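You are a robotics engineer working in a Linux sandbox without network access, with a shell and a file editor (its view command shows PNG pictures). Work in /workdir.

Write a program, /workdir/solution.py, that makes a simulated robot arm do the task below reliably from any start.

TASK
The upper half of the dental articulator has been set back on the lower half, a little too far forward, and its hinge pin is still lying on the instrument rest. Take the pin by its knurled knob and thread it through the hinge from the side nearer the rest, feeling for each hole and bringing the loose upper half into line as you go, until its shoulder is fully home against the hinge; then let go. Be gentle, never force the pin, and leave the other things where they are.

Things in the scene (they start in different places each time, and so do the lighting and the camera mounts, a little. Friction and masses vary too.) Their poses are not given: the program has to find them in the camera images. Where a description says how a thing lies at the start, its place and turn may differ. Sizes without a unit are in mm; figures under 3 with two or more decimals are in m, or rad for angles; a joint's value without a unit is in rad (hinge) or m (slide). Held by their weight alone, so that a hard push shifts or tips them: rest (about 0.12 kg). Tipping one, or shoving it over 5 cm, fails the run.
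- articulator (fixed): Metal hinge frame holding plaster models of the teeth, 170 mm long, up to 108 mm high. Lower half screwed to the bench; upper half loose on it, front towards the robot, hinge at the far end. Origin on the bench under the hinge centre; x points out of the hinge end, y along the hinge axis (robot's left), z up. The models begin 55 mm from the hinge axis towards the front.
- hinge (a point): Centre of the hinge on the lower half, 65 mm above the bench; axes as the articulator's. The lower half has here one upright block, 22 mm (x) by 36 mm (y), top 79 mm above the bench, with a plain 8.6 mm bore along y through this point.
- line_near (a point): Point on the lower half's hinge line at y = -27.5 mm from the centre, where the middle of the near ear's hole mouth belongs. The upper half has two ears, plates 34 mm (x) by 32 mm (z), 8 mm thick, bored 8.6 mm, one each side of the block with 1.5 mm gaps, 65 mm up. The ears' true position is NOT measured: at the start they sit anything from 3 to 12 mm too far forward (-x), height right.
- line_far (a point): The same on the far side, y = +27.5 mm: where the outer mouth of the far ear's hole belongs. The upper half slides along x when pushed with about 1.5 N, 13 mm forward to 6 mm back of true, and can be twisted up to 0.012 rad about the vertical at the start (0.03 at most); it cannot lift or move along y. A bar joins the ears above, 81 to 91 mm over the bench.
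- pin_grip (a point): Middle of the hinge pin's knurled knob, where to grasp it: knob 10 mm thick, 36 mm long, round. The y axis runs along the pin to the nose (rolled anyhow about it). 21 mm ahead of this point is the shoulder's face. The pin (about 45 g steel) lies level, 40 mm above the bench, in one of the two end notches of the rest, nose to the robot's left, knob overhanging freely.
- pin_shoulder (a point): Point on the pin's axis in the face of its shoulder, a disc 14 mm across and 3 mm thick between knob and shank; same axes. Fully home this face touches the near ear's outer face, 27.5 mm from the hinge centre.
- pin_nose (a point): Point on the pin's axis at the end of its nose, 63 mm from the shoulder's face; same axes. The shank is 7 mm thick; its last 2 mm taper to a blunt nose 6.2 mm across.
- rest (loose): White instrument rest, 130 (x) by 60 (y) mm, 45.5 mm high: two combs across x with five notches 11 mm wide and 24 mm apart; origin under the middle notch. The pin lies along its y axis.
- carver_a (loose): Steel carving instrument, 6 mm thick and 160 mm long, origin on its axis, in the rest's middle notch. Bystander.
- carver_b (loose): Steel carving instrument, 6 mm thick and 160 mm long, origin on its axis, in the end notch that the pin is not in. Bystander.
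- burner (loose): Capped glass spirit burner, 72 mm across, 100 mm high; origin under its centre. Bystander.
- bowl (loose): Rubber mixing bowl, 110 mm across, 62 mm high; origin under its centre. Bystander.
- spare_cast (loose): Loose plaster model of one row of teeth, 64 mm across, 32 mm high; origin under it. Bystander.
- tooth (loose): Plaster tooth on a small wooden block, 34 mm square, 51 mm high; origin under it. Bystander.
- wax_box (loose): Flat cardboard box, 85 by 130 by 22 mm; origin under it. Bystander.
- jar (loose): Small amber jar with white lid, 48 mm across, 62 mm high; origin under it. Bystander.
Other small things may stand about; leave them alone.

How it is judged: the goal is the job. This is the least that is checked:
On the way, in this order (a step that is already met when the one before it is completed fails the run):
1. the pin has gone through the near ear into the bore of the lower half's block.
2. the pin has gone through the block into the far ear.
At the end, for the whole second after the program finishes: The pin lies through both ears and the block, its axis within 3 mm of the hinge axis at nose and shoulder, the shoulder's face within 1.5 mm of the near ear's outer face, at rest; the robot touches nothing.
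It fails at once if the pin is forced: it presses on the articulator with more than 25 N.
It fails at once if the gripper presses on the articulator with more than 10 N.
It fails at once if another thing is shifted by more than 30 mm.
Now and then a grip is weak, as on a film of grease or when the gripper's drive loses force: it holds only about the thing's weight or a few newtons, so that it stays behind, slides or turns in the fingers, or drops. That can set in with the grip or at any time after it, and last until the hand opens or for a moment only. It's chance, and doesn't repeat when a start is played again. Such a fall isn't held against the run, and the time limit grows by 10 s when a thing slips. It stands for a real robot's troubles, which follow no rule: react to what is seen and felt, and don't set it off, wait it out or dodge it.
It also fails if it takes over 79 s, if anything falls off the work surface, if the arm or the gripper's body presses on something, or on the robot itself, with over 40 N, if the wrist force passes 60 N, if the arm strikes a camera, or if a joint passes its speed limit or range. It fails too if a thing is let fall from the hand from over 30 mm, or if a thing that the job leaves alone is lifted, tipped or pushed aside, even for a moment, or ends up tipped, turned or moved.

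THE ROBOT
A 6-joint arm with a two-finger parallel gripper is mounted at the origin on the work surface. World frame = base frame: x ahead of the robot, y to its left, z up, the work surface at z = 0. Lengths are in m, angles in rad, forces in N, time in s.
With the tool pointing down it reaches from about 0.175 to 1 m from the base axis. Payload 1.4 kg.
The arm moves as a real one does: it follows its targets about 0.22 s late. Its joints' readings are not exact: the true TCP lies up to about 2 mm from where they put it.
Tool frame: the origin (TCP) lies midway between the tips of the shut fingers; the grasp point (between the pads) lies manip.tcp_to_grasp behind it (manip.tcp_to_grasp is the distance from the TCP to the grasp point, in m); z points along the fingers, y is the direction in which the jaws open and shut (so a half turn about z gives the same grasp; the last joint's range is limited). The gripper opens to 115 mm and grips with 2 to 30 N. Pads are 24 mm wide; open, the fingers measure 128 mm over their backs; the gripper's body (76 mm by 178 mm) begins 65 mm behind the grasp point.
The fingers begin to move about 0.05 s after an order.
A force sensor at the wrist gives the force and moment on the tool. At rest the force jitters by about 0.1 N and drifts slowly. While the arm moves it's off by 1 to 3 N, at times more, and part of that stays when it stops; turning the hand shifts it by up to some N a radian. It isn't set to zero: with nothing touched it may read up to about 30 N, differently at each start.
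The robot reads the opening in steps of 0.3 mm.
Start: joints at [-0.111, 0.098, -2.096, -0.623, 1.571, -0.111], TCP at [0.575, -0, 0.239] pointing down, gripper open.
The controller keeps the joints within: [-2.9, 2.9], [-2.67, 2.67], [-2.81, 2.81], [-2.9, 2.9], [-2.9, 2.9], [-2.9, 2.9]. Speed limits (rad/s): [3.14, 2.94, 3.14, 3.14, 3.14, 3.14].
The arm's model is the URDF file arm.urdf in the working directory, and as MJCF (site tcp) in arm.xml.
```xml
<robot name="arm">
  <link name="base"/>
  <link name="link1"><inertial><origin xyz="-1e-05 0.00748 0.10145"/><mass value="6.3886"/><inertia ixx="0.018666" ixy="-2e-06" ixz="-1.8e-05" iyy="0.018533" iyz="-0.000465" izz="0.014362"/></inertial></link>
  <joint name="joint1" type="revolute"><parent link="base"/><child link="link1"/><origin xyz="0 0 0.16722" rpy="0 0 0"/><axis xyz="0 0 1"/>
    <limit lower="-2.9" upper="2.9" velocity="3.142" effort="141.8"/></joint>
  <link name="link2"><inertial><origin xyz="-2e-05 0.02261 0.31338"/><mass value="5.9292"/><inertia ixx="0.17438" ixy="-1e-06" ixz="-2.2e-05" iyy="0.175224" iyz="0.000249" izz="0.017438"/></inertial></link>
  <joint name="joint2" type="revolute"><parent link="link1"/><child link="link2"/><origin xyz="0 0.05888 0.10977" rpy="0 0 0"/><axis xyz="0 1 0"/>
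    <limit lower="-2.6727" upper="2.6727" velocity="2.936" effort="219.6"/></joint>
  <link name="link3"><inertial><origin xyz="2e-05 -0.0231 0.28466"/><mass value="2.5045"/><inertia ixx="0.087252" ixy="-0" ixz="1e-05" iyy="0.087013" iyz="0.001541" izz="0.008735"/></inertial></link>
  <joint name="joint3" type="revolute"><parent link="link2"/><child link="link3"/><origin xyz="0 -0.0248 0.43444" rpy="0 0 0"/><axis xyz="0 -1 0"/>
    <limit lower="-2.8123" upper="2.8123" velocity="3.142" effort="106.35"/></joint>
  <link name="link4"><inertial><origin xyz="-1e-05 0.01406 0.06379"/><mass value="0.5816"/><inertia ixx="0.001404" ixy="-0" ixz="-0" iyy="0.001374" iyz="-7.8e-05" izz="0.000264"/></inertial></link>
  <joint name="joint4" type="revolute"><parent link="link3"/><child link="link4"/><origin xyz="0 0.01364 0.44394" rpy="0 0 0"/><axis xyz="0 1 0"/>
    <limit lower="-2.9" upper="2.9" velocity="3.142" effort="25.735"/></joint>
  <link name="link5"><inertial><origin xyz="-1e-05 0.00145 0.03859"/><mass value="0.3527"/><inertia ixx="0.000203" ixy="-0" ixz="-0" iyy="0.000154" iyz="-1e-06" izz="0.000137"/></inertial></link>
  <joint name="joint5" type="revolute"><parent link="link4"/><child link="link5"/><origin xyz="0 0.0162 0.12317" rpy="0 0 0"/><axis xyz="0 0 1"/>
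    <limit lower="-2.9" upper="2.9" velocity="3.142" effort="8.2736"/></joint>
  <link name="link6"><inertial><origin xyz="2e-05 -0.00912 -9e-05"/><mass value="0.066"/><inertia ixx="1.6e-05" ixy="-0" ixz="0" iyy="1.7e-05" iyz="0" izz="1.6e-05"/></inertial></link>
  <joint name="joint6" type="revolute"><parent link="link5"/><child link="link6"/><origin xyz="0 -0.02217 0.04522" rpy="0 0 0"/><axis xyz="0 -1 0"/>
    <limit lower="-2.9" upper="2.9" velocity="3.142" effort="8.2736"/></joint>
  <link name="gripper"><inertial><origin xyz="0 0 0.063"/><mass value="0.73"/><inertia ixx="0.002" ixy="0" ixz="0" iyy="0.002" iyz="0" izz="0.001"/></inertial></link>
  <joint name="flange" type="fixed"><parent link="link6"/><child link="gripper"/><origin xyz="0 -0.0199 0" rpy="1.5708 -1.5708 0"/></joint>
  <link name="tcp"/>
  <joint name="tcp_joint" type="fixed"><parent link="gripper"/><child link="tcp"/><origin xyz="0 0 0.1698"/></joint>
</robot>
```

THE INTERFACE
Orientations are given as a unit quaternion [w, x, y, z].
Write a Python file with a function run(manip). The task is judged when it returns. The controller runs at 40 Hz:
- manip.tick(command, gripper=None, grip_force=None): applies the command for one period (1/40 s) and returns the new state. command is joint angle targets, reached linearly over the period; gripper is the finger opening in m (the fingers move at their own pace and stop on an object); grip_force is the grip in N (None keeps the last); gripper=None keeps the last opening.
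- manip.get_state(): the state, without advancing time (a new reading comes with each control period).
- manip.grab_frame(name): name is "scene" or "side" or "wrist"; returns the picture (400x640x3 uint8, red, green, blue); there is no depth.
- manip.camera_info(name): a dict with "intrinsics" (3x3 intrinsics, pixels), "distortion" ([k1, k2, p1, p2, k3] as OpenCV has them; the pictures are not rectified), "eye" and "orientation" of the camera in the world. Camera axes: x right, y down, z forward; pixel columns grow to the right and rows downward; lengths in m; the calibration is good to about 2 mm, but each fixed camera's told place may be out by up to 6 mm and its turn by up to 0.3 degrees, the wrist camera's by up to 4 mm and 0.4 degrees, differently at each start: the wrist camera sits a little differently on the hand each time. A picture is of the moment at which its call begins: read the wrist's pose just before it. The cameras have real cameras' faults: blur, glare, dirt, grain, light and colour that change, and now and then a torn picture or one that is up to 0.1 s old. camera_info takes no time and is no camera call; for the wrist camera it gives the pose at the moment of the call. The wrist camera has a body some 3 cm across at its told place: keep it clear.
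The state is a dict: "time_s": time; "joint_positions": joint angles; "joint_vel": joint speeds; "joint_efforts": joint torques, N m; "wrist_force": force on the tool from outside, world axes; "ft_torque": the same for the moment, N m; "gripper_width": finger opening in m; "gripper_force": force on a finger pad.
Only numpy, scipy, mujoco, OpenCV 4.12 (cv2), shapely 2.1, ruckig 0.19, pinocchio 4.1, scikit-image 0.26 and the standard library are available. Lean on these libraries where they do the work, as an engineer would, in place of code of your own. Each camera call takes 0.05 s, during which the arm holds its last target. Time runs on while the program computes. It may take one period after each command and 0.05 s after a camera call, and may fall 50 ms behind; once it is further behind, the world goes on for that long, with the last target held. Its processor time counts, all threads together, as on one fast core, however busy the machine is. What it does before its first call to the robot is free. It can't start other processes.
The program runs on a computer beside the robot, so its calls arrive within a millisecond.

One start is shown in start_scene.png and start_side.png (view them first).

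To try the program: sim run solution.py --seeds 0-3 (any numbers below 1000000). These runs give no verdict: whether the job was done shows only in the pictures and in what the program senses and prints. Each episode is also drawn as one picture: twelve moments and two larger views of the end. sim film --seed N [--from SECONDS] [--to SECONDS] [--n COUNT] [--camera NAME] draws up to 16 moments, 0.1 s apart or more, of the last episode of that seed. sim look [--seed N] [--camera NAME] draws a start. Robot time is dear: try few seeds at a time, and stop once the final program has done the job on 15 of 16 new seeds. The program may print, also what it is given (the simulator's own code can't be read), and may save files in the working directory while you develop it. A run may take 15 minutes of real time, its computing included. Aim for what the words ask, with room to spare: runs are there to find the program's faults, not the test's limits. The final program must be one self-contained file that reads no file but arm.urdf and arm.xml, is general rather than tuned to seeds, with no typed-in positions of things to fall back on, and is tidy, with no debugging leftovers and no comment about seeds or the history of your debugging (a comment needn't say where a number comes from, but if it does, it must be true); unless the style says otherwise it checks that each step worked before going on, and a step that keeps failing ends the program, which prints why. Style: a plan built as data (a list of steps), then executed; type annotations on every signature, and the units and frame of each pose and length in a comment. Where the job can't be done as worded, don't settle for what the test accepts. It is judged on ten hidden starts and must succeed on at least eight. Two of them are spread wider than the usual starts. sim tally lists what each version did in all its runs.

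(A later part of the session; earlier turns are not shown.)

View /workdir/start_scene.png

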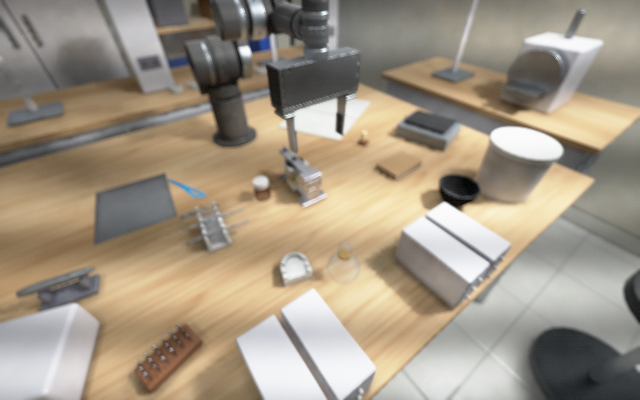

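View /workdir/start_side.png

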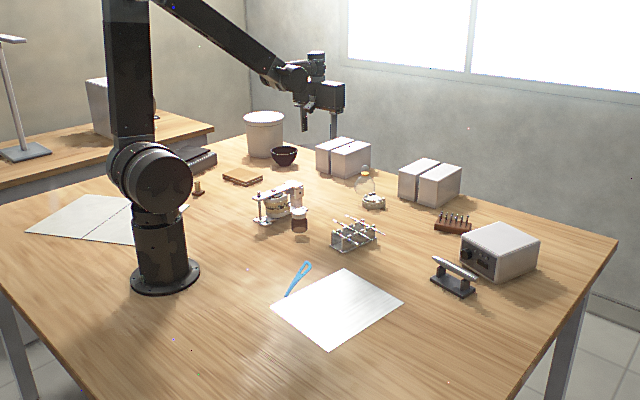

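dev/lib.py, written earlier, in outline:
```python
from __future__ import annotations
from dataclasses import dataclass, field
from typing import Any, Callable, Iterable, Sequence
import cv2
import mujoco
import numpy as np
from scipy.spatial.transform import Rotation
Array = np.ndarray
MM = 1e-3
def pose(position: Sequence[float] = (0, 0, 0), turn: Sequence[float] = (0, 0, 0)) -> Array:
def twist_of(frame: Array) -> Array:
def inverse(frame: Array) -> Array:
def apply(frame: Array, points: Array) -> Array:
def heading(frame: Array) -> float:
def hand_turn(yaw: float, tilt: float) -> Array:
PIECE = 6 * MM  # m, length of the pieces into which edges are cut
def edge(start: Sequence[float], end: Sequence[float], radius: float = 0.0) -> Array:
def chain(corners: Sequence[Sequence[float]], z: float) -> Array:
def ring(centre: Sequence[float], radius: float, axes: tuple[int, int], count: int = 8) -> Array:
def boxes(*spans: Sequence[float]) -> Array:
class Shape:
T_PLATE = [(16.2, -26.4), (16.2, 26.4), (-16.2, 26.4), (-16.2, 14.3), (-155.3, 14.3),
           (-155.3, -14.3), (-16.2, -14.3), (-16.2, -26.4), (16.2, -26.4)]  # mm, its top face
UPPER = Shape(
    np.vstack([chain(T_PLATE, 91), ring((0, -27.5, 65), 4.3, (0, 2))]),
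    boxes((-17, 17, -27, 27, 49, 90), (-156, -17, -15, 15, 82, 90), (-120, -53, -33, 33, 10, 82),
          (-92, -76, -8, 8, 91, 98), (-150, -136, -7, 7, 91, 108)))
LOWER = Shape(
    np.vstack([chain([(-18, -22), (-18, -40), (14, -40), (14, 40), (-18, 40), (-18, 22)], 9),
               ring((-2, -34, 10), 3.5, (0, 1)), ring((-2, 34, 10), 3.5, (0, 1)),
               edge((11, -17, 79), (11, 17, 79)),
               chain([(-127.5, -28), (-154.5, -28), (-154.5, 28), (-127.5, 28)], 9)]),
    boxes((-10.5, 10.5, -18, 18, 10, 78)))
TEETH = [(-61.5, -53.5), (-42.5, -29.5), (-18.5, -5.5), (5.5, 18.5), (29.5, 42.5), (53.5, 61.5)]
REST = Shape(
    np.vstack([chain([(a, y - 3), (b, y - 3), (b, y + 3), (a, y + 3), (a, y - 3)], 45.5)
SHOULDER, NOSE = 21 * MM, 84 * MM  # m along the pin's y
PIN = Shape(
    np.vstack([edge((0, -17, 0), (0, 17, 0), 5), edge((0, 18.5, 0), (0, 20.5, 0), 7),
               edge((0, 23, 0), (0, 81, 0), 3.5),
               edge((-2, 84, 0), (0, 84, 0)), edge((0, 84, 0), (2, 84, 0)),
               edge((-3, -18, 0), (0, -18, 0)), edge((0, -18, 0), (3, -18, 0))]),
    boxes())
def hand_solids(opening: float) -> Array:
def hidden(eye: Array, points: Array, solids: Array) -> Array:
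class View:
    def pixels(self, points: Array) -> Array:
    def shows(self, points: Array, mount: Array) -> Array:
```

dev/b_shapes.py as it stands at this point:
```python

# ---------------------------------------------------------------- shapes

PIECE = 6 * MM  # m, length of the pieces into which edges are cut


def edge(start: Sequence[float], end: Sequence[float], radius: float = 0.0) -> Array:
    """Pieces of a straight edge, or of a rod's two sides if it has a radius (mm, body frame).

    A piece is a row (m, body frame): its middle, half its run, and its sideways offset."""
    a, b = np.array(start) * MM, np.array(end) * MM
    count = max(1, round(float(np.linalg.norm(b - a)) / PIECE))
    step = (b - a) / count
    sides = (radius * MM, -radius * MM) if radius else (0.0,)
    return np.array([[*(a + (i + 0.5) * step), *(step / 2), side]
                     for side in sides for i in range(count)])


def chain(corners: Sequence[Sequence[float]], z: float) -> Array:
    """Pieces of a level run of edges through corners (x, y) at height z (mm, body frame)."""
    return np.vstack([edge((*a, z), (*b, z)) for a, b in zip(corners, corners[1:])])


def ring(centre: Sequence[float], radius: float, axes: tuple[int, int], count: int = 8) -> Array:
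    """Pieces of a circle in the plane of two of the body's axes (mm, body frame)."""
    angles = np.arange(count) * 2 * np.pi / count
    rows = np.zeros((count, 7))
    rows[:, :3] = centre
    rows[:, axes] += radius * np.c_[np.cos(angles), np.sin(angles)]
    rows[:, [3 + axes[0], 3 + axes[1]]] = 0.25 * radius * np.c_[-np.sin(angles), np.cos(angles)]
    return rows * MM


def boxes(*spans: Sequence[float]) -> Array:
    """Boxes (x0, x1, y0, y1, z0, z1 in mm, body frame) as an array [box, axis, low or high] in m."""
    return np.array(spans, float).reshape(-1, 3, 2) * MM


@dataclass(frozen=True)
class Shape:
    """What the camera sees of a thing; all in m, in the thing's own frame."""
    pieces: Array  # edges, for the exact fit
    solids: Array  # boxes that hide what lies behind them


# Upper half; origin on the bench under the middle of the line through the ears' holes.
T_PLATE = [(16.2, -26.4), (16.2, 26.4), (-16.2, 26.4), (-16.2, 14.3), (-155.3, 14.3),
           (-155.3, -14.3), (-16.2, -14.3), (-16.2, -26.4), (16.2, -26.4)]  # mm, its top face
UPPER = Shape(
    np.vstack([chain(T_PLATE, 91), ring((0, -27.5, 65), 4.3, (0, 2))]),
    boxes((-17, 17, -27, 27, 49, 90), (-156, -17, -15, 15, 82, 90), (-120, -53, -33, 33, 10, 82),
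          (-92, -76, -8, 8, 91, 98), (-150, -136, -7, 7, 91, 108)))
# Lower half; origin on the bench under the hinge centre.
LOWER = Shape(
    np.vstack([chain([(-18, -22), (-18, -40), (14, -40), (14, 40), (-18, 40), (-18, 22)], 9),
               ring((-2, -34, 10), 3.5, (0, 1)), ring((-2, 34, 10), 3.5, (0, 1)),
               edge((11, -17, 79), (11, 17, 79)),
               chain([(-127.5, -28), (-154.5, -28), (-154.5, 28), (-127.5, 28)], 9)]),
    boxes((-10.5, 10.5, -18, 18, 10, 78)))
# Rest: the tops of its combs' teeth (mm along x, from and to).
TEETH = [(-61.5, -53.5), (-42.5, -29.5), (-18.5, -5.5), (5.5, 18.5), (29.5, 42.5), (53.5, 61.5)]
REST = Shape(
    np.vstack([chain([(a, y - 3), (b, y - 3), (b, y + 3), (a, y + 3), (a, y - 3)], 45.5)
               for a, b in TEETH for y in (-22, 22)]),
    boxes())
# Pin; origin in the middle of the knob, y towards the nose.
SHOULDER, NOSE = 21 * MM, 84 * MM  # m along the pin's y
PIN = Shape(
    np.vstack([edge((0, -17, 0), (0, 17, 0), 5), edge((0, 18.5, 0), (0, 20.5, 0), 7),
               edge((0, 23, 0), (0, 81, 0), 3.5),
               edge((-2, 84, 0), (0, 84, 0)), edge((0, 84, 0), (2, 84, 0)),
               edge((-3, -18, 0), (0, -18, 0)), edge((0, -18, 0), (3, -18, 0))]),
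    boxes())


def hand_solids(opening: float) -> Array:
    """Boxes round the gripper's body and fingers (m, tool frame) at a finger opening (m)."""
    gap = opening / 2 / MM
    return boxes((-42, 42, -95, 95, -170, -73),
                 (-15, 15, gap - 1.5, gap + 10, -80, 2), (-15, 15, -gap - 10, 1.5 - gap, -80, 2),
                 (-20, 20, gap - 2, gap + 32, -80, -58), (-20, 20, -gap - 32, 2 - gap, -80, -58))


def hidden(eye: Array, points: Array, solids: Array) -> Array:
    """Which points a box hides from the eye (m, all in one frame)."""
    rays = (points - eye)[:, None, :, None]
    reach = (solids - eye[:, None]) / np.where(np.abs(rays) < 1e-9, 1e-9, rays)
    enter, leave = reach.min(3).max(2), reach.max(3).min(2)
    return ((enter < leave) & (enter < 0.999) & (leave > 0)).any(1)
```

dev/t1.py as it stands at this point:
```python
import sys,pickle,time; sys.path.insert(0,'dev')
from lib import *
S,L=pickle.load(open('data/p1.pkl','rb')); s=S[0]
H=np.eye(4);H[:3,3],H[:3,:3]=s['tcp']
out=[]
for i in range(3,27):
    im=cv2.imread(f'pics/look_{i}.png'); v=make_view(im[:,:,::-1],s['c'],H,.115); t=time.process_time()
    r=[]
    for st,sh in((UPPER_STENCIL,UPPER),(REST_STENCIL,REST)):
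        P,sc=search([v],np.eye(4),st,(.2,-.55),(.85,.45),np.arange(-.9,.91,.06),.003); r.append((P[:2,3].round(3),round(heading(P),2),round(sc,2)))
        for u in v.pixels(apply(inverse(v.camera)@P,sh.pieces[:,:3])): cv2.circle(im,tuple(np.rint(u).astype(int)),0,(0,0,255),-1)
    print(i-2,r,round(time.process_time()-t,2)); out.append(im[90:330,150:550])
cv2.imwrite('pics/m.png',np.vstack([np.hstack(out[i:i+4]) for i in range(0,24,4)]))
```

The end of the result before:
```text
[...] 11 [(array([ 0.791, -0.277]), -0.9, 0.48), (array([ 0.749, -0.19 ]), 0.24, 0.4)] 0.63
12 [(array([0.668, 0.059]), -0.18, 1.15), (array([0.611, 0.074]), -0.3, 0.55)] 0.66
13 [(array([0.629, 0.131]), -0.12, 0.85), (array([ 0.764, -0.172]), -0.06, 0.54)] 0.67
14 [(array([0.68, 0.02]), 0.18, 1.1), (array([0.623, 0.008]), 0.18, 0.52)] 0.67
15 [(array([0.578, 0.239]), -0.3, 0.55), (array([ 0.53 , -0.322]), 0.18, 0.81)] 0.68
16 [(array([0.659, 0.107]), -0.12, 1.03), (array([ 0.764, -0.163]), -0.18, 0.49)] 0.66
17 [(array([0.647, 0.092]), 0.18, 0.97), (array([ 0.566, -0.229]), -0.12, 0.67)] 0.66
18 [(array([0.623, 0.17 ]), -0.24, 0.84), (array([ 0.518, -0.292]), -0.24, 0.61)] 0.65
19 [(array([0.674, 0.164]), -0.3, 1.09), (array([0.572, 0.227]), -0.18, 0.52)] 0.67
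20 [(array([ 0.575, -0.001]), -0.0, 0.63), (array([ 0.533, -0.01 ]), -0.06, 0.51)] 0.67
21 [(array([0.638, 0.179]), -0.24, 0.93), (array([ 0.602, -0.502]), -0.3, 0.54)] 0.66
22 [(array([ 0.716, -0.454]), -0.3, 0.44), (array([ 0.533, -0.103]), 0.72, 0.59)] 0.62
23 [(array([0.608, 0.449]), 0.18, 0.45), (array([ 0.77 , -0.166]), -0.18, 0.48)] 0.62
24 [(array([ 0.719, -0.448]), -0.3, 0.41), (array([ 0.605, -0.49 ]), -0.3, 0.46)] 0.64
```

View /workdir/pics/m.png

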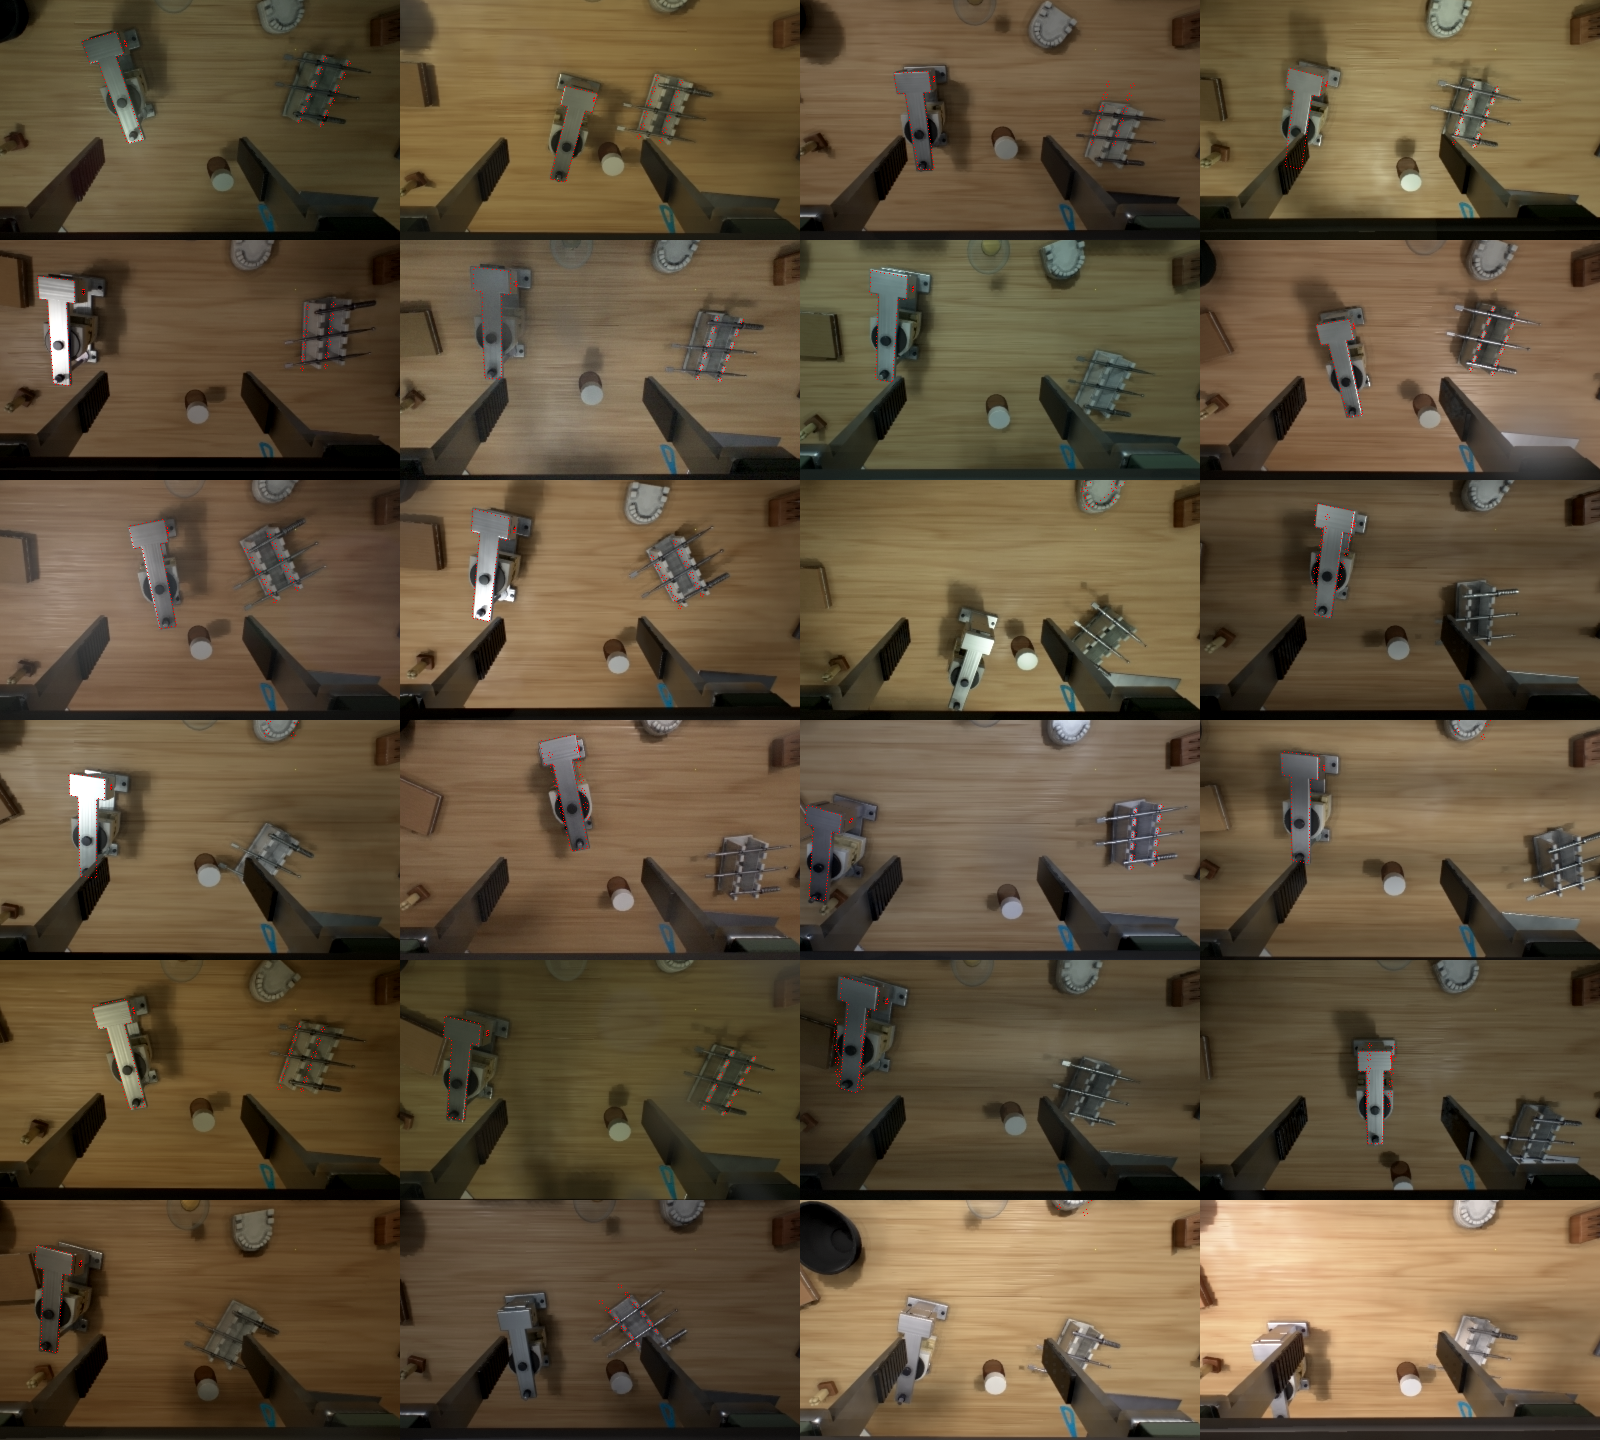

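```bash
cd /workdir; python - <<'E'
import re
s=open('dev/b_shapes.py').read()
a=s.index('    return boxes((-42'); b=s.index('def hidden')
s=s[:a]+'''    return boxes((-42, 42, -105, 105, -170, -108),
                 (-14, 14, gap - 2, gap + 10, -110, 3), (-14, 14, -gap - 10, 2 - gap, -110, 3),
                 (-20, 20, gap - 2, gap + 40, -110, -78), (-20, 20, -gap - 40, 2 - gap, -110, -78))


'''+s[b:]
open('dev/b_shapes.py','w').write(s)
E
cat dev/a_head.py dev/b_shapes.py dev/c_vision.py > dev/lib.py; python dev/t1.py
python - <<'E'
import sys,pickle,time; sys.path.insert(0,'dev')
from lib import *
S,L=pickle.load(open('data/p1.pkl','rb')); s=S[1]
H=np.eye(4);H[:3,3],H[:3,:3]=s['tcp']; v=make_view(s['im'],s['c'],H,.115)
u=np.dstack(np.meshgrid(np.arange(640),np.arange(400))).reshape(-1,2)
P=apply(v.camera,np.c_[(u-v.intrinsics[:2,2])/194,np.ones(len(u))]*.4); m=v.shows(P,np.eye(4)).reshape(400,640)
im=s['im'][:,:,::-1].copy(); im[~m,2]=200; cv2.imwrite('pics/m2.png',cv2.resize(im,None,fx=2,fy=2))
E
```

View /workdir/pics/m2.png

```text
1 [(array([0.656, 0.104]), 0.24, 1.07), (array([ 0.578, -0.268]), -0.18, 0.69)] 0.63
2 [(array([ 0.578, -0.007]), -0.24, 1.16), (array([ 0.545, -0.157]), -0.18, 0.68)] 0.55
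3 [(array([0.605, 0.095]), 0.06, 1.05), (array([ 0.488, -0.25 ]), -0.12, 0.74)] 0.61
4 [(array([0.605, 0.107]), -0.24, 0.71), (array([ 0.533, -0.187]), -0.18, 0.75)] 0.61
5 [(array([0.653, 0.173]), -0.12, 1.11), (array([ 0.569, -0.259]), 0.12, 0.73)] 0.61
6 [(array([0.665, 0.119]), -0.12, 1.0), (array([ 0.545, -0.268]), -0.12, 0.7)] 0.63
7 [(array([0.659, 0.125]), -0.18, 1.07), (array([ 0.464, -0.271]), -0.24, 0.71)] 0.61
8 [(array([0.587, 0.062]), 0.18, 1.17), (array([ 0.56 , -0.217]), -0.18, 0.83)] 0.62
9 [(array([0.647, 0.038]), 0.18, 1.1), (array([ 0.584, -0.175]), 0.6, 0.76)] 0.63
10 [(array([0.659, 0.122]), -0.24, 1.15), (array([ 0.572, -0.187]), 0.6, 0.79)] 0.63
11 [(array([ 0.461, -0.007]), -0.3, 0.75), (array([ 0.428, -0.268]), -0.6, 0.58)] 0.63
12 [(array([0.668, 0.059]), -0.18, 1.15), (array([ 0.488, -0.208]), 0.12, 0.75)] 0.62
13 [(array([0.629, 0.131]), -0.12, 0.89), (array([ 0.764, -0.172]), -0.06, 0.54)] 0.63
14 [(array([0.68, 0.02]), 0.18, 1.1), (array([ 0.455, -0.352]), 0.12, 0.73)] 0.65
15 [(array([0.575, 0.239]), -0.3, 1.0), (array([ 0.53 , -0.322]), 0.18, 0.81)] 0.65
16 [(array([0.659, 0.107]), -0.12, 1.02), (array([ 0.467, -0.388]), 0.36, 0.73)] 0.64
17 [(array([0.644, 0.089]), 0.18, 1.05), (array([ 0.566, -0.229]), -0.12, 0.67)] 0.63
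18 [(array([0.62, 0.17]), -0.24, 1.06), (array([ 0.518, -0.292]), -0.24, 0.68)] 0.63
19 [(array([0.674, 0.164]), -0.3, 1.09), (array([ 0.491, -0.238]), -0.24, 0.71)] 0.65
20 [(array([ 0.575, -0.001]), -0.0, 1.23), (array([ 0.443, -0.001]), -0.0, 0.54)] 0.63
21 [(array([0.635, 0.182]), -0.24, 1.04), (array([ 0.494, -0.1  ]), -0.42, 0.69)] 0.64
22 [(array([0.542, 0.095]), 0.06, 1.07), (array([ 0.536, -0.103]), 0.66, 0.59)] 0.61
23 [(array([0.533, 0.098]), -0.24, 0.75), (array([ 0.77 , -0.166]), -0.18, 0.48)] 0.65
24 [(array([0.539, 0.134]), -0.84, 0.44), (array([ 0.605, -0.49 ]), -0.3, 0.46)] 0.64
```

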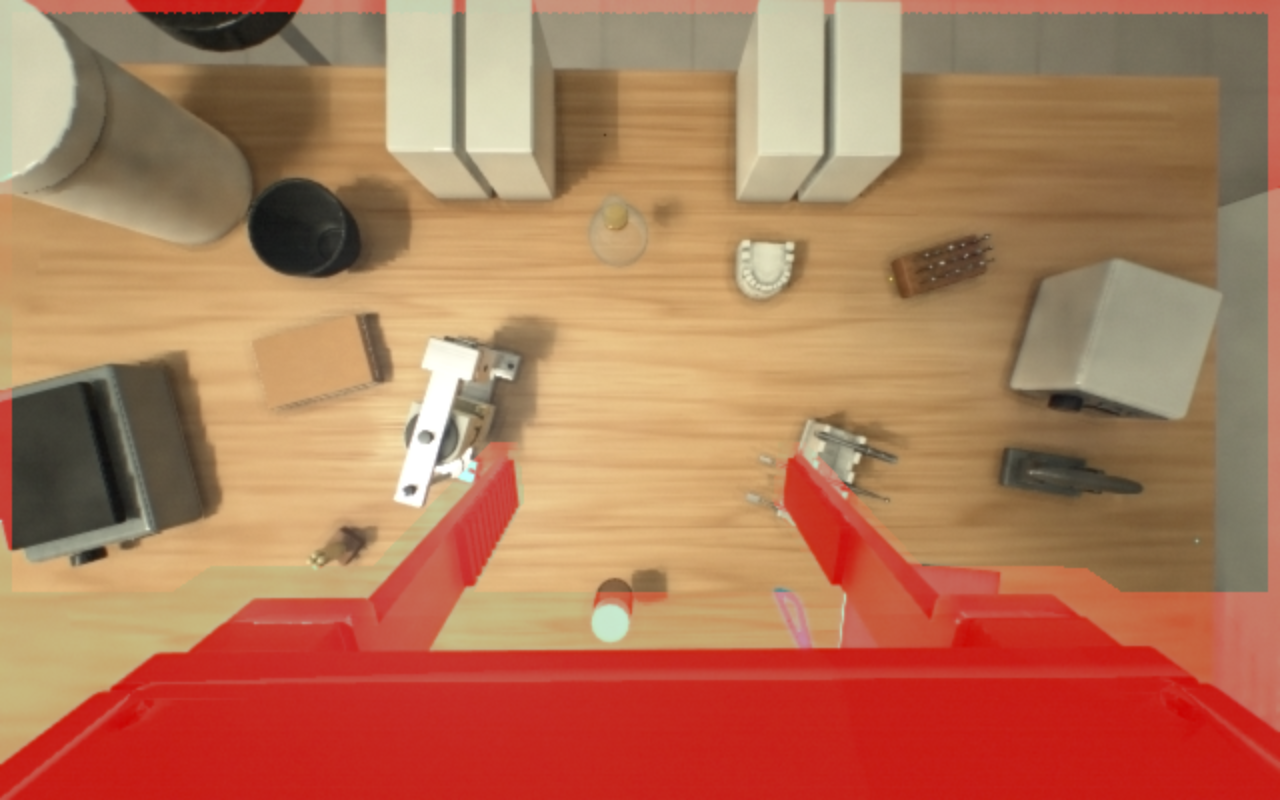

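```bash
cd /workdir; cat > dev/d_fit.py <<'E'

# ---------------------------------------------------------------- exact fit

@dataclass
class Body:
    """A thing to be fitted; its pose is in the world, in its parent's frame or in the tool frame."""
    shape: Shape
    pose: Array
    slack: Sequence[float]  # expected error along (m) and about (rad) its own axes; 0 is fixed
    parent: Body | None = None
    in_hand: bool = False
    support: float = 0.0    # share of its visible edges that the last fit found


MOUNT_SLACK = (2.5 * MM,) * 3 + (0.004,) * 3  # m and rad: error of the camera's told pose
VIEW_SLACK = (0.3 * MM,) * 3                  # m: error of the arm's pose from picture to picture
EDGE_NOISE = 0.6                              # pixels


def piece_points(pieces: Array, eye: Array) -> Array:
    """Middles of edge pieces, a rod's being on its outline as seen from eye (m, body frame)."""
    side = np.cross(pieces[:, 3:6], pieces[:, :3] - eye)
    return pieces[:, :3] + pieces[:, 6:] * side / np.linalg.norm(side, axis=1, keepdims=True)


def find_edges(view: View, points: Array, runs: Array, window: float) -> tuple[Array, Array, Array]:
    """Edges within window pixels of pieces (m, camera frame): normals, offsets (pixels), weights."""
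    middle = view.pixels(points)
    run = view.pixels(points + runs) - middle
    length = np.linalg.norm(run, axis=1, keepdims=True) + 1e-9
    normal = np.c_[-run[:, 1], run[:, 0]] / length
    steps = np.arange(-window - 1, window + 1.01, 0.5)
    across = middle[:, None] + steps[:, None] * normal[:, None]
    profile = sum(sample(view.layers, across + share * run[:, None]) for share in (-0.7, 0, 0.7)) / 3
    slope = np.linalg.norm(profile[:, 2:] - profile[:, :-2], axis=2)
    before, here, after = slope[:, :-2], slope[:, 1:-1], slope[:, 2:]
    steps = steps[2:-2]
    merit = np.sqrt(here) * ((here >= before) & (here > after)) * np.exp(-(steps / window) ** 2)
    best = np.arange(len(points)), merit.argmax(1)
    bend = np.minimum(before[best] - 2 * here[best] + after[best], -1e-6)
    offset = steps[best[1]] + np.clip(0.25 * (before[best] - after[best]) / bend, -0.5, 0.5)
    weight = (merit[best] > 0) * np.clip((here[best] - 0.025) / 0.07, 0, 1)
    return normal, (normal * middle).sum(1) + offset, weight


def fit(sights: Sequence[tuple[View, Sequence[Body]]], mount: Array, mount_slack: Sequence[float],
        windows: Sequence[float] = (5, 4, 3, 2, 1.5, 1.5)) -> Array:
    """Move bodies until their edges lie on those in the views that show them.

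    mount is the camera's true pose in its told frame; it is fitted along with them and returned.
    windows are the distances (pixels) at which edges are looked for, round by round."""
    bodies = list({id(body): body for _, seen in sights for body in seen}.values())
    slot = {id(body): np.s_[6 * i + 6:6 * i + 12] for i, body in enumerate(bodies)}
    slack = np.concatenate([mount_slack, *(body.slack for body in bodies), VIEW_SLACK * len(sights)])
    x = np.zeros(len(slack))

    def moved(frame: Array, change: Array) -> Array:
        return frame @ pose(change[:3], change[3:])

    def placed(body: Body, view: View) -> Array:
        own = moved(body.pose, x[slot[id(body)]]) if id(body) in slot else body.pose
        return view.hand @ own if body.in_hand else placed(body.parent, view) @ own if body.parent else own

    def rates(points: Array, gradient: Array, frame: Array) -> Array:
        """Change of the residuals as a frame (in the camera frame) moves along and about its axes."""
        return np.c_[gradient @ frame[:3, :3], np.cross(points - frame[:3, 3], gradient) @ frame[:3, :3]]

    for window in windows:
        rows, errors, weights, found = [], [], [], {id(body): [] for body in bodies}
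        for i, (view, seen) in enumerate(sights):
            jitter = np.s_[6 * len(bodies) + 6 + 3 * i:6 * len(bodies) + 9 + 3 * i]
            lens = moved(mount, x[:6])
            to_camera = inverse(view.camera @ lens)
            frames = [placed(body, view) for body in seen]
            frames = [f if body.in_hand else pose(x[jitter]) @ f for body, f in zip(seen, frames)]
            for body, frame in zip(seen, frames):
                local = piece_points(body.shape.pieces, inverse(to_camera @ frame)[:3, 3])
                world = apply(frame, local)
                shown = view.shows(world, lens)
                for other, place in zip(seen, frames):
                    shown &= ~hidden(inverse(to_camera @ place)[:3, 3], apply(inverse(place), world),
                                     other.shape.solids)
                if not shown.any():
                    continue
                seen_as = to_camera @ frame
                points = apply(seen_as, local[shown])
                normal, offset, weight = find_edges(
                    view, points, body.shape.pieces[shown, 3:6] @ seen_as[:3, :3].T, window)
                error = offset - (normal * view.pixels(points)).sum(1)
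                flat = normal * np.diag(view.intrinsics)[:2] / points[:, 2:]
                gradient = np.c_[flat, -(flat * points[:, :2]).sum(1) / points[:, 2]]
                row = np.zeros((len(points), len(x)))
                row[:, :6] = -rates(points, gradient, np.eye(4))
                row[:, slot[id(body)]] = rates(points, gradient, seen_as)
                if id(body.parent) in slot:
                    row[:, slot[id(body.parent)]] = rates(points, gradient,
                                                          to_camera @ placed(body.parent, view))
                if not body.in_hand:
                    row[:, jitter] = gradient @ to_camera[:3, :3]
                rows.append(row * slack)
                errors.append(error)
                weights.append(weight)
                found[id(body)].append((weight > 0.3) & (np.abs(error) < 1))
        if not rows:
            break
        jacobian, error, weight = np.vstack(rows), np.concatenate(errors), np.concatenate(weights)
        scaled, step = x / np.where(slack > 0, slack, 1), np.zeros(len(x))
        for _ in range(4):
            trust = weight / (1 + ((error - jacobian @ step) / (0.35 * window)) ** 2) / EDGE_NOISE ** 2
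            weighted = jacobian.T * trust
            step = np.linalg.solve(weighted @ jacobian + np.eye(len(x)), weighted @ error - scaled)
        x += step * slack
    for body in bodies:
        body.pose = moved(body.pose, x[slot[id(body)]])
        body.support = float(np.concatenate(found[id(body)]).mean()) if found[id(body)] else 0.0
    return moved(mount, x[:6])

E
cat > dev/e_arm.py <<'E'

# ---------------------------------------------------------------- arm

PERIOD = 1 / 40  # s


class StepFailed(Exception):
    """A step of the plan did not do what it should; the message says why."""


class Arm:
    """Straight-line moves of the tool, and its senses."""

    def __init__(self, manip: Any) -> None:
        self.manip = manip
        self.model = mujoco.MjModel.from_xml_path("arm.xml")
        self.data = mujoco.MjData(self.model)
        self.state = manip.get_state()
        self.joints = np.array(self.state["joint_positions"])  # rad, as last ordered
        self.target = self.forward(self.joints)                # tool pose, as last ordered

    def forward(self, joints: Array) -> Array:
        """Tool pose at joint angles (rad)."""
        self.data.qpos[:] = joints
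        mujoco.mj_kinematics(self.model, self.data)
        tool = np.eye(4)
        tool[:3, :3], tool[:3, 3] = self.data.site_xmat[0].reshape(3, 3), self.data.site_xpos[0]
        return tool

    def solve(self, tool: Array) -> Array:
        """Joint angles (rad) for a tool pose, next to those last ordered."""
        joints, jacobian = self.joints.copy(), np.zeros((6, 6))
        for _ in range(40):
            now = self.forward(joints)
            turn = Rotation.from_matrix(tool[:3, :3] @ now[:3, :3].T).as_rotvec()
            error = np.r_[tool[:3, 3] - now[:3, 3], turn]
            if np.abs(error).max() < 1e-5:
                if (np.abs(joints) < self.model.jnt_range[:, 1] - 0.02).all():
                    return joints
                break
            mujoco.mj_comPos(self.model, self.data)
            mujoco.mj_jacSite(self.model, self.data, jacobian[:3], jacobian[3:], 0)
            step = np.linalg.solve(jacobian.T @ jacobian + 1e-6 * np.eye(6), jacobian.T @ error)
            joints += step / max(1.0, 3 * np.abs(step).max())
        raise StepFailed("the pose is out of the arm's reach")

    @property
    def tool(self) -> Array:
        """Tool pose as the joints read."""
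        return self.forward(self.state["joint_positions"])

    @property
    def force(self) -> Array:
        """Wrist force (N, world axes), not zeroed."""
        return np.asarray(self.state["wrist_force"])

    def tick(self, tool: Array | None = None, opening: float | None = None,
             grip: float | None = None) -> None:
        """One period towards a tool pose, finger opening (m) and grip (N); None keeps the last."""
        if tool is not None:
            self.joints, self.target = self.solve(tool), tool
        self.state = self.manip.tick(self.joints, gripper=opening, grip_force=grip)

    def hold(self, duration: float) -> Array:
        """Keep the target for duration s; gives the mean wrist force (N, world axes)."""
        forces = []
        for _ in range(round(duration / PERIOD)):
            self.tick()
            forces.append(self.force)
        return np.mean(forces, axis=0)

    def move(self, goal: Array, speed: float = 0.3, least: float = 0.3) -> None:
        """Smooth straight move to a tool pose at a mean speed (m/s), taking at least least s."""
        start = self.target
        shift = goal[:3, 3] - start[:3, 3]
        turn = Rotation.from_matrix(goal[:3, :3] @ start[:3, :3].T).as_rotvec()
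        swing = np.abs(self.solve(goal) - self.joints).max()
        count = int(max(least, np.linalg.norm(shift) / speed, swing / 1.1, np.sqrt(swing)) / PERIOD)
        for i in range(1, count + 1):
            u = i / count
            u = u ** 3 * (10 - 15 * u + 6 * u * u)
            tool = pose(turn=u * turn) @ start
            tool[:3, 3] = start[:3, 3] + u * shift
            self.tick(tool)

    def settle(self, within: float = 0.4 * MM) -> None:
        """Wait, for a second at most, until the tool stands within that many m of its target."""
        calm = 0
        for _ in range(40):
            self.tick()
            calm = calm + 1 if np.linalg.norm(self.tool[:3, 3] - self.target[:3, 3]) < within else 0
            if calm >= 4:
                break

    def look(self) -> View:
        """A picture from the wrist camera."""
        self.state = self.manip.get_state()
        info = self.manip.camera_info("wrist")
        return make_view(self.manip.grab_frame("wrist"), info, self.tool, self.state["gripper_width"])

E
cat > dev/rec.py <<'E'

import pickle, time, os
class Rec:
    def __init__(s,m): s.m=m; s.tcp_to_grasp=m.tcp_to_grasp; s.log=[]; s.shots=[]
    def get_state(s): return s.m.get_state()
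    def camera_info(s,n): return s.m.camera_info(n)
    def grab_frame(s,n):
        c=s.m.camera_info(n); st=s.m.get_state(); im=s.m.grab_frame(n); s.shots.append((im,c,st)); return im
    def tick(s,q,gripper=None,grip_force=None):
        st=s.m.tick(q,gripper=gripper,grip_force=grip_force); s.log.append((np.array(q),st)); return st
    def save(s,tag):
        i=0
        while os.path.exists(f'data/{tag}_{i}.pkl'): i+=1
        key=s.shots[0][1]['intrinsics'][0,0]
        name=f'data/{tag}_{int(abs(s.log[0][1]["wrist_force"][0])*1e4)%100000}.pkl'
        pickle.dump((s.shots,s.log),open(name,'wb')); print('saved',name)
np.set_printoptions(precision=2,suppress=True,linewidth=170)
E
cat dev/a_head.py dev/b_shapes.py dev/c_vision.py dev/d_fit.py dev/e_arm.py > dev/lib.py
cat dev/lib.py dev/rec.py > dev/p2.py; cat >> dev/p2.py <<'E'
def run(manip):
    r=Rec(manip)
    try: go(r)
    finally: r.save('p2')
def go(r):
    a=Arm(r); I=np.eye(4); mount=I; V=[a.look()]
    a.move(pose((.336,-.06,.23))@hand_turn(0,.42)); a.settle(1e-3); V.append(a.look())
    U,su=search(V,I,UPPER_STENCIL,(.2,-.55),(.85,.45),np.arange(-.9,.91,.06),.003)
    Q,sq=search(V,I,REST_STENCIL,(.2,-.55),(.85,.45),np.arange(-.9,.91,.06),.003)
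    print(U[:2,3]*1e3,heading(U),su,Q[:2,3]*1e3,heading(Q),sq)
    A=[]
    for p,yaw,tilt in (((.015,0,.155),0,-.25),((-.03,-.075,.135),np.pi/2,.7)):
        a.move(U@pose(p)@hand_turn(yaw,tilt)); a.settle(); A.append(a.look())
    up=Body(UPPER,U,(.005,.005,.001,.002,.002,.05)); lo=Body(LOWER,pose((.0075,0,0)),(.004,.0003,0,0,0,.007),up)
    mount=fit([(v,[up]) for v in V+A],I,MOUNT_SLACK); mount=fit([(v,[up,lo]) for v in V+A],mount,MOUNT_SLACK)
    print('mount',twist_of(mount)*1e3,'up',twist_of(up.pose)*1e3,up.support,'lo',twist_of(lo.pose)*1e3,lo.support)
    a.move(Q@pose((0,-.05,.09))@hand_turn(np.pi/2,.4)); a.settle(); B=[a.look()]
    re=Body(REST,Q,(.004,.004,.001,.002,.002,.04)); fit([(v,[re]) for v in B],mount,(0,)*6,(4,3,2,1.5))
    pins=[Body(PIN,re.pose@pose((x,-.051,.04)),(.002,.004,.0005,.004,0,.03)) for x in (-.048,.048)]
    fit([(v,pins) for v in B],mount,(0,)*6,(4,3,2,1.5,1.5))
    print('rest',twist_of(re.pose)*1e3,re.support,[(twist_of(inverse(re.pose)@p.pose)*1e3,p.support) for p in pins])
    pin=max(pins,key=lambda p:p.support)
    G=hand_turn(np.pi/2,.4)@pose((0,0,.0115))
    P=pose((*pin.pose[:2,3],.04),(0,0,heading(pin.pose)))
    a.tick(opening=.04); a.move(pose((0,0,.03))@P@G); a.settle(); B.append(a.look())
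    fit([(v,[pin]) for v in B],mount,(0,)*6,(3,2,1.5)); print(twist_of(inverse(P)@pin.pose)*1e3,pin.support)
    P=pose((*pin.pose[:2,3],.04),(0,0,heading(pin.pose)))
    a.move(P@G,.05); a.settle(); a.look(); f0=a.hold(.2)
    a.tick(opening=0,grip=30)
    for i in range(10): f=a.hold(.1); print(f-f0,a.state['gripper_width'],a.state['gripper_force'])
    def inhand():
        b=Body(PIN,inverse(G),(.001,.003,.001,.03,0,.01),in_hand=True); v=a.look(); fit([(v,[b])],mount,(0,)*6,(3,2,1.5,1.5)); print('inhand',twist_of(G@b.pose)*1e3,b.support)
    inhand()
    a.move(pose((0,0,.07))@P@G,.1); a.settle(); inhand()
    U=pose((*up.pose[:2,3],0),(0,0,heading(up.pose)))
    at=lambda x,y,z: U@pose((x,y-.0275-NOSE,.065+z))@G
    a.move(at(0,-.015,.045)); a.move(at(0,-.015,0),.1); a.settle(); inhand(); a.look()
    a.move(at(0.008,-.004,0),.05); a.settle(); f0=a.hold(.2); t0=np.array(a.state['ft_torque']); y=-.004
    def show(y): print(round(y*1e3,2),apply(inverse(U),(a.tool@inverse(G))[:3,3])*1e3+[0,111.5,-65],(a.force-f0)@U[:3,:3],(a.state['ft_torque']-t0)@U[:3,:3]*100)
    while y<.004:
        y+=.004*PERIOD; a.tick(at(.008,y,0))
        if round(y/.004/PERIOD)%3==0: show(y)
        if -(a.force-f0)@U[:3,1]>2: break
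    for i in range(8): a.tick();a.tick();show(y)
    a.move(at(0.008,-.004,0),.05); a.settle(); inhand()
E
sim run dev/p2.py --seeds 1,13,24 || sim run dev/p2.py --seeds 22-24
```

```text
seed 1: stopped at 0.05 s: the program stopped with an error, or used up its computing time (0.05 s)
  peaks (forces smoothed over 0.04 s; joint_speed as a share of its limit): {'wrist_N': 0.01, 'joint_speed': 0.0}
  printed:
    Traceback (most recent call last):
      File "/workdir/dev/p2.py", line 526, in run
        try: go(r)
             ~~^^^
      File "/workdir/dev/p2.py", line 530, in go
        a.move(pose((.336,-.06,.23))@hand_turn(0,.42)); a.settle(1e-3); V.append(a.look())
        ~~~~~~^^^^^^^^^^^^^^^^^^^^^^^^^^^^^^^^^^^^^^^^
      File "/workdir/dev/p2.py", line 483, in move
        swing = np.abs(self.solve(goal) - self.joints).max()
                       ~~~~~~~~~~^^^^^^
      File "/workdir/dev/p2.py", line 451, in solve
        raise StepFailed("the pose is out of the arm's reach")
    program.StepFailed: the pose is out of the arm's reach
    
    During handling of the above exception, another exception occurred:
    
    Traceback (most recent call last):
      File "/workdir/dev/p2.py", line 527, in run
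        finally: r.save('p2')
                 ~~~~~~^^^^^^
      File "/workdir/dev/p2.py", line 521, in save
        name=f'data/{tag}_{int(abs(s.log[0][1]["wrist_force"][0])*1e4)%100000}.pkl'
                                   ~~~~~^^^
    IndexError: list index out of range
seed 13: stopped at 0.05 s: the program stopped with an error, or used up its computing time (0.05 s)
  peaks (forces smoothed over 0.04 s; joint_speed as a share of its limit): {'wrist_N': 0.01, 'joint_speed': 0.0}
  printed:
    Traceback (most recent call last):
      File "/workdir/dev/p2.py", line 526, in run
        try: go(r)
             ~~^^^
      File "/workdir/dev/p2.py", line 530, in go
        a.move(pose((.336,-.06,.23))@hand_turn(0,.42)); a.settle(1e-3); V.append(a.look())
        ~~~~~~^^^^^^^^^^^^^^^^^^^^^^^^^^^^^^^^^^^^^^^^
      File "/workdir/dev/p2.py", line 483, in move
        swing = np.abs(self.solve(goal) - self.joints).max()
                       ~~~~~~~~~~^^^^^^
      File "/workdir/dev/p2.py", line 451, in solve
        raise StepFailed("the pose is out of the arm's reach")
    program.StepFailed: the pose is out of the arm's reach
    
    During handling of the above exception, another exception occurred:
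    
    Traceback (most recent call last):
      File "/workdir/dev/p2.py", line 527, in run
        finally: r.save('p2')
                 ~~~~~~^^^^^^
      File "/workdir/dev/p2.py", line 521, in save
        name=f'data/{tag}_{int(abs(s.log[0][1]["wrist_force"][0])*1e4)%100000}.pkl'
                                   ~~~~~^^^
    IndexError: list index out of range
seed 24: stopped at 0.05 s: the program stopped with an error, or used up its computing time (0.05 s)
  peaks (forces smoothed over 0.04 s; joint_speed as a share of its limit): {'wrist_N': 0.01, 'joint_speed': 0.0}
  printed:
    Traceback (most recent call last):
      File "/workdir/dev/p2.py", line 526, in run
        try: go(r)
             ~~^^^
      File "/workdir/dev/p2.py", line 530, in go
        a.move(pose((.336,-.06,.23))@hand_turn(0,.42)); a.settle(1e-3); V.append(a.look())
        ~~~~~~^^^^^^^^^^^^^^^^^^^^^^^^^^^^^^^^^^^^^^^^
      File "/workdir/dev/p2.py", line 483, in move
        swing = np.abs(self.solve(goal) - self.joints).max()
                       ~~~~~~~~~~^^^^^^
      File "/workdir/dev/p2.py", line 451, in solve
        raise StepFailed("the pose is out of the arm's reach")
    program.StepFailed: the pose is out of the arm's reach
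    
    During handling of the above exception, another exception occurred:
    
    Traceback (most recent call last):
      File "/workdir/dev/p2.py", line 527, in run
        finally: r.save('p2')
                 ~~~~~~^^^^^^
      File "/workdir/dev/p2.py", line 521, in save
        name=f'data/{tag}_{int(abs(s.log[0][1]["wrist_force"][0])*1e4)%100000}.pkl'
                                   ~~~~~^^^
    IndexError: list index out of range
3 run
```

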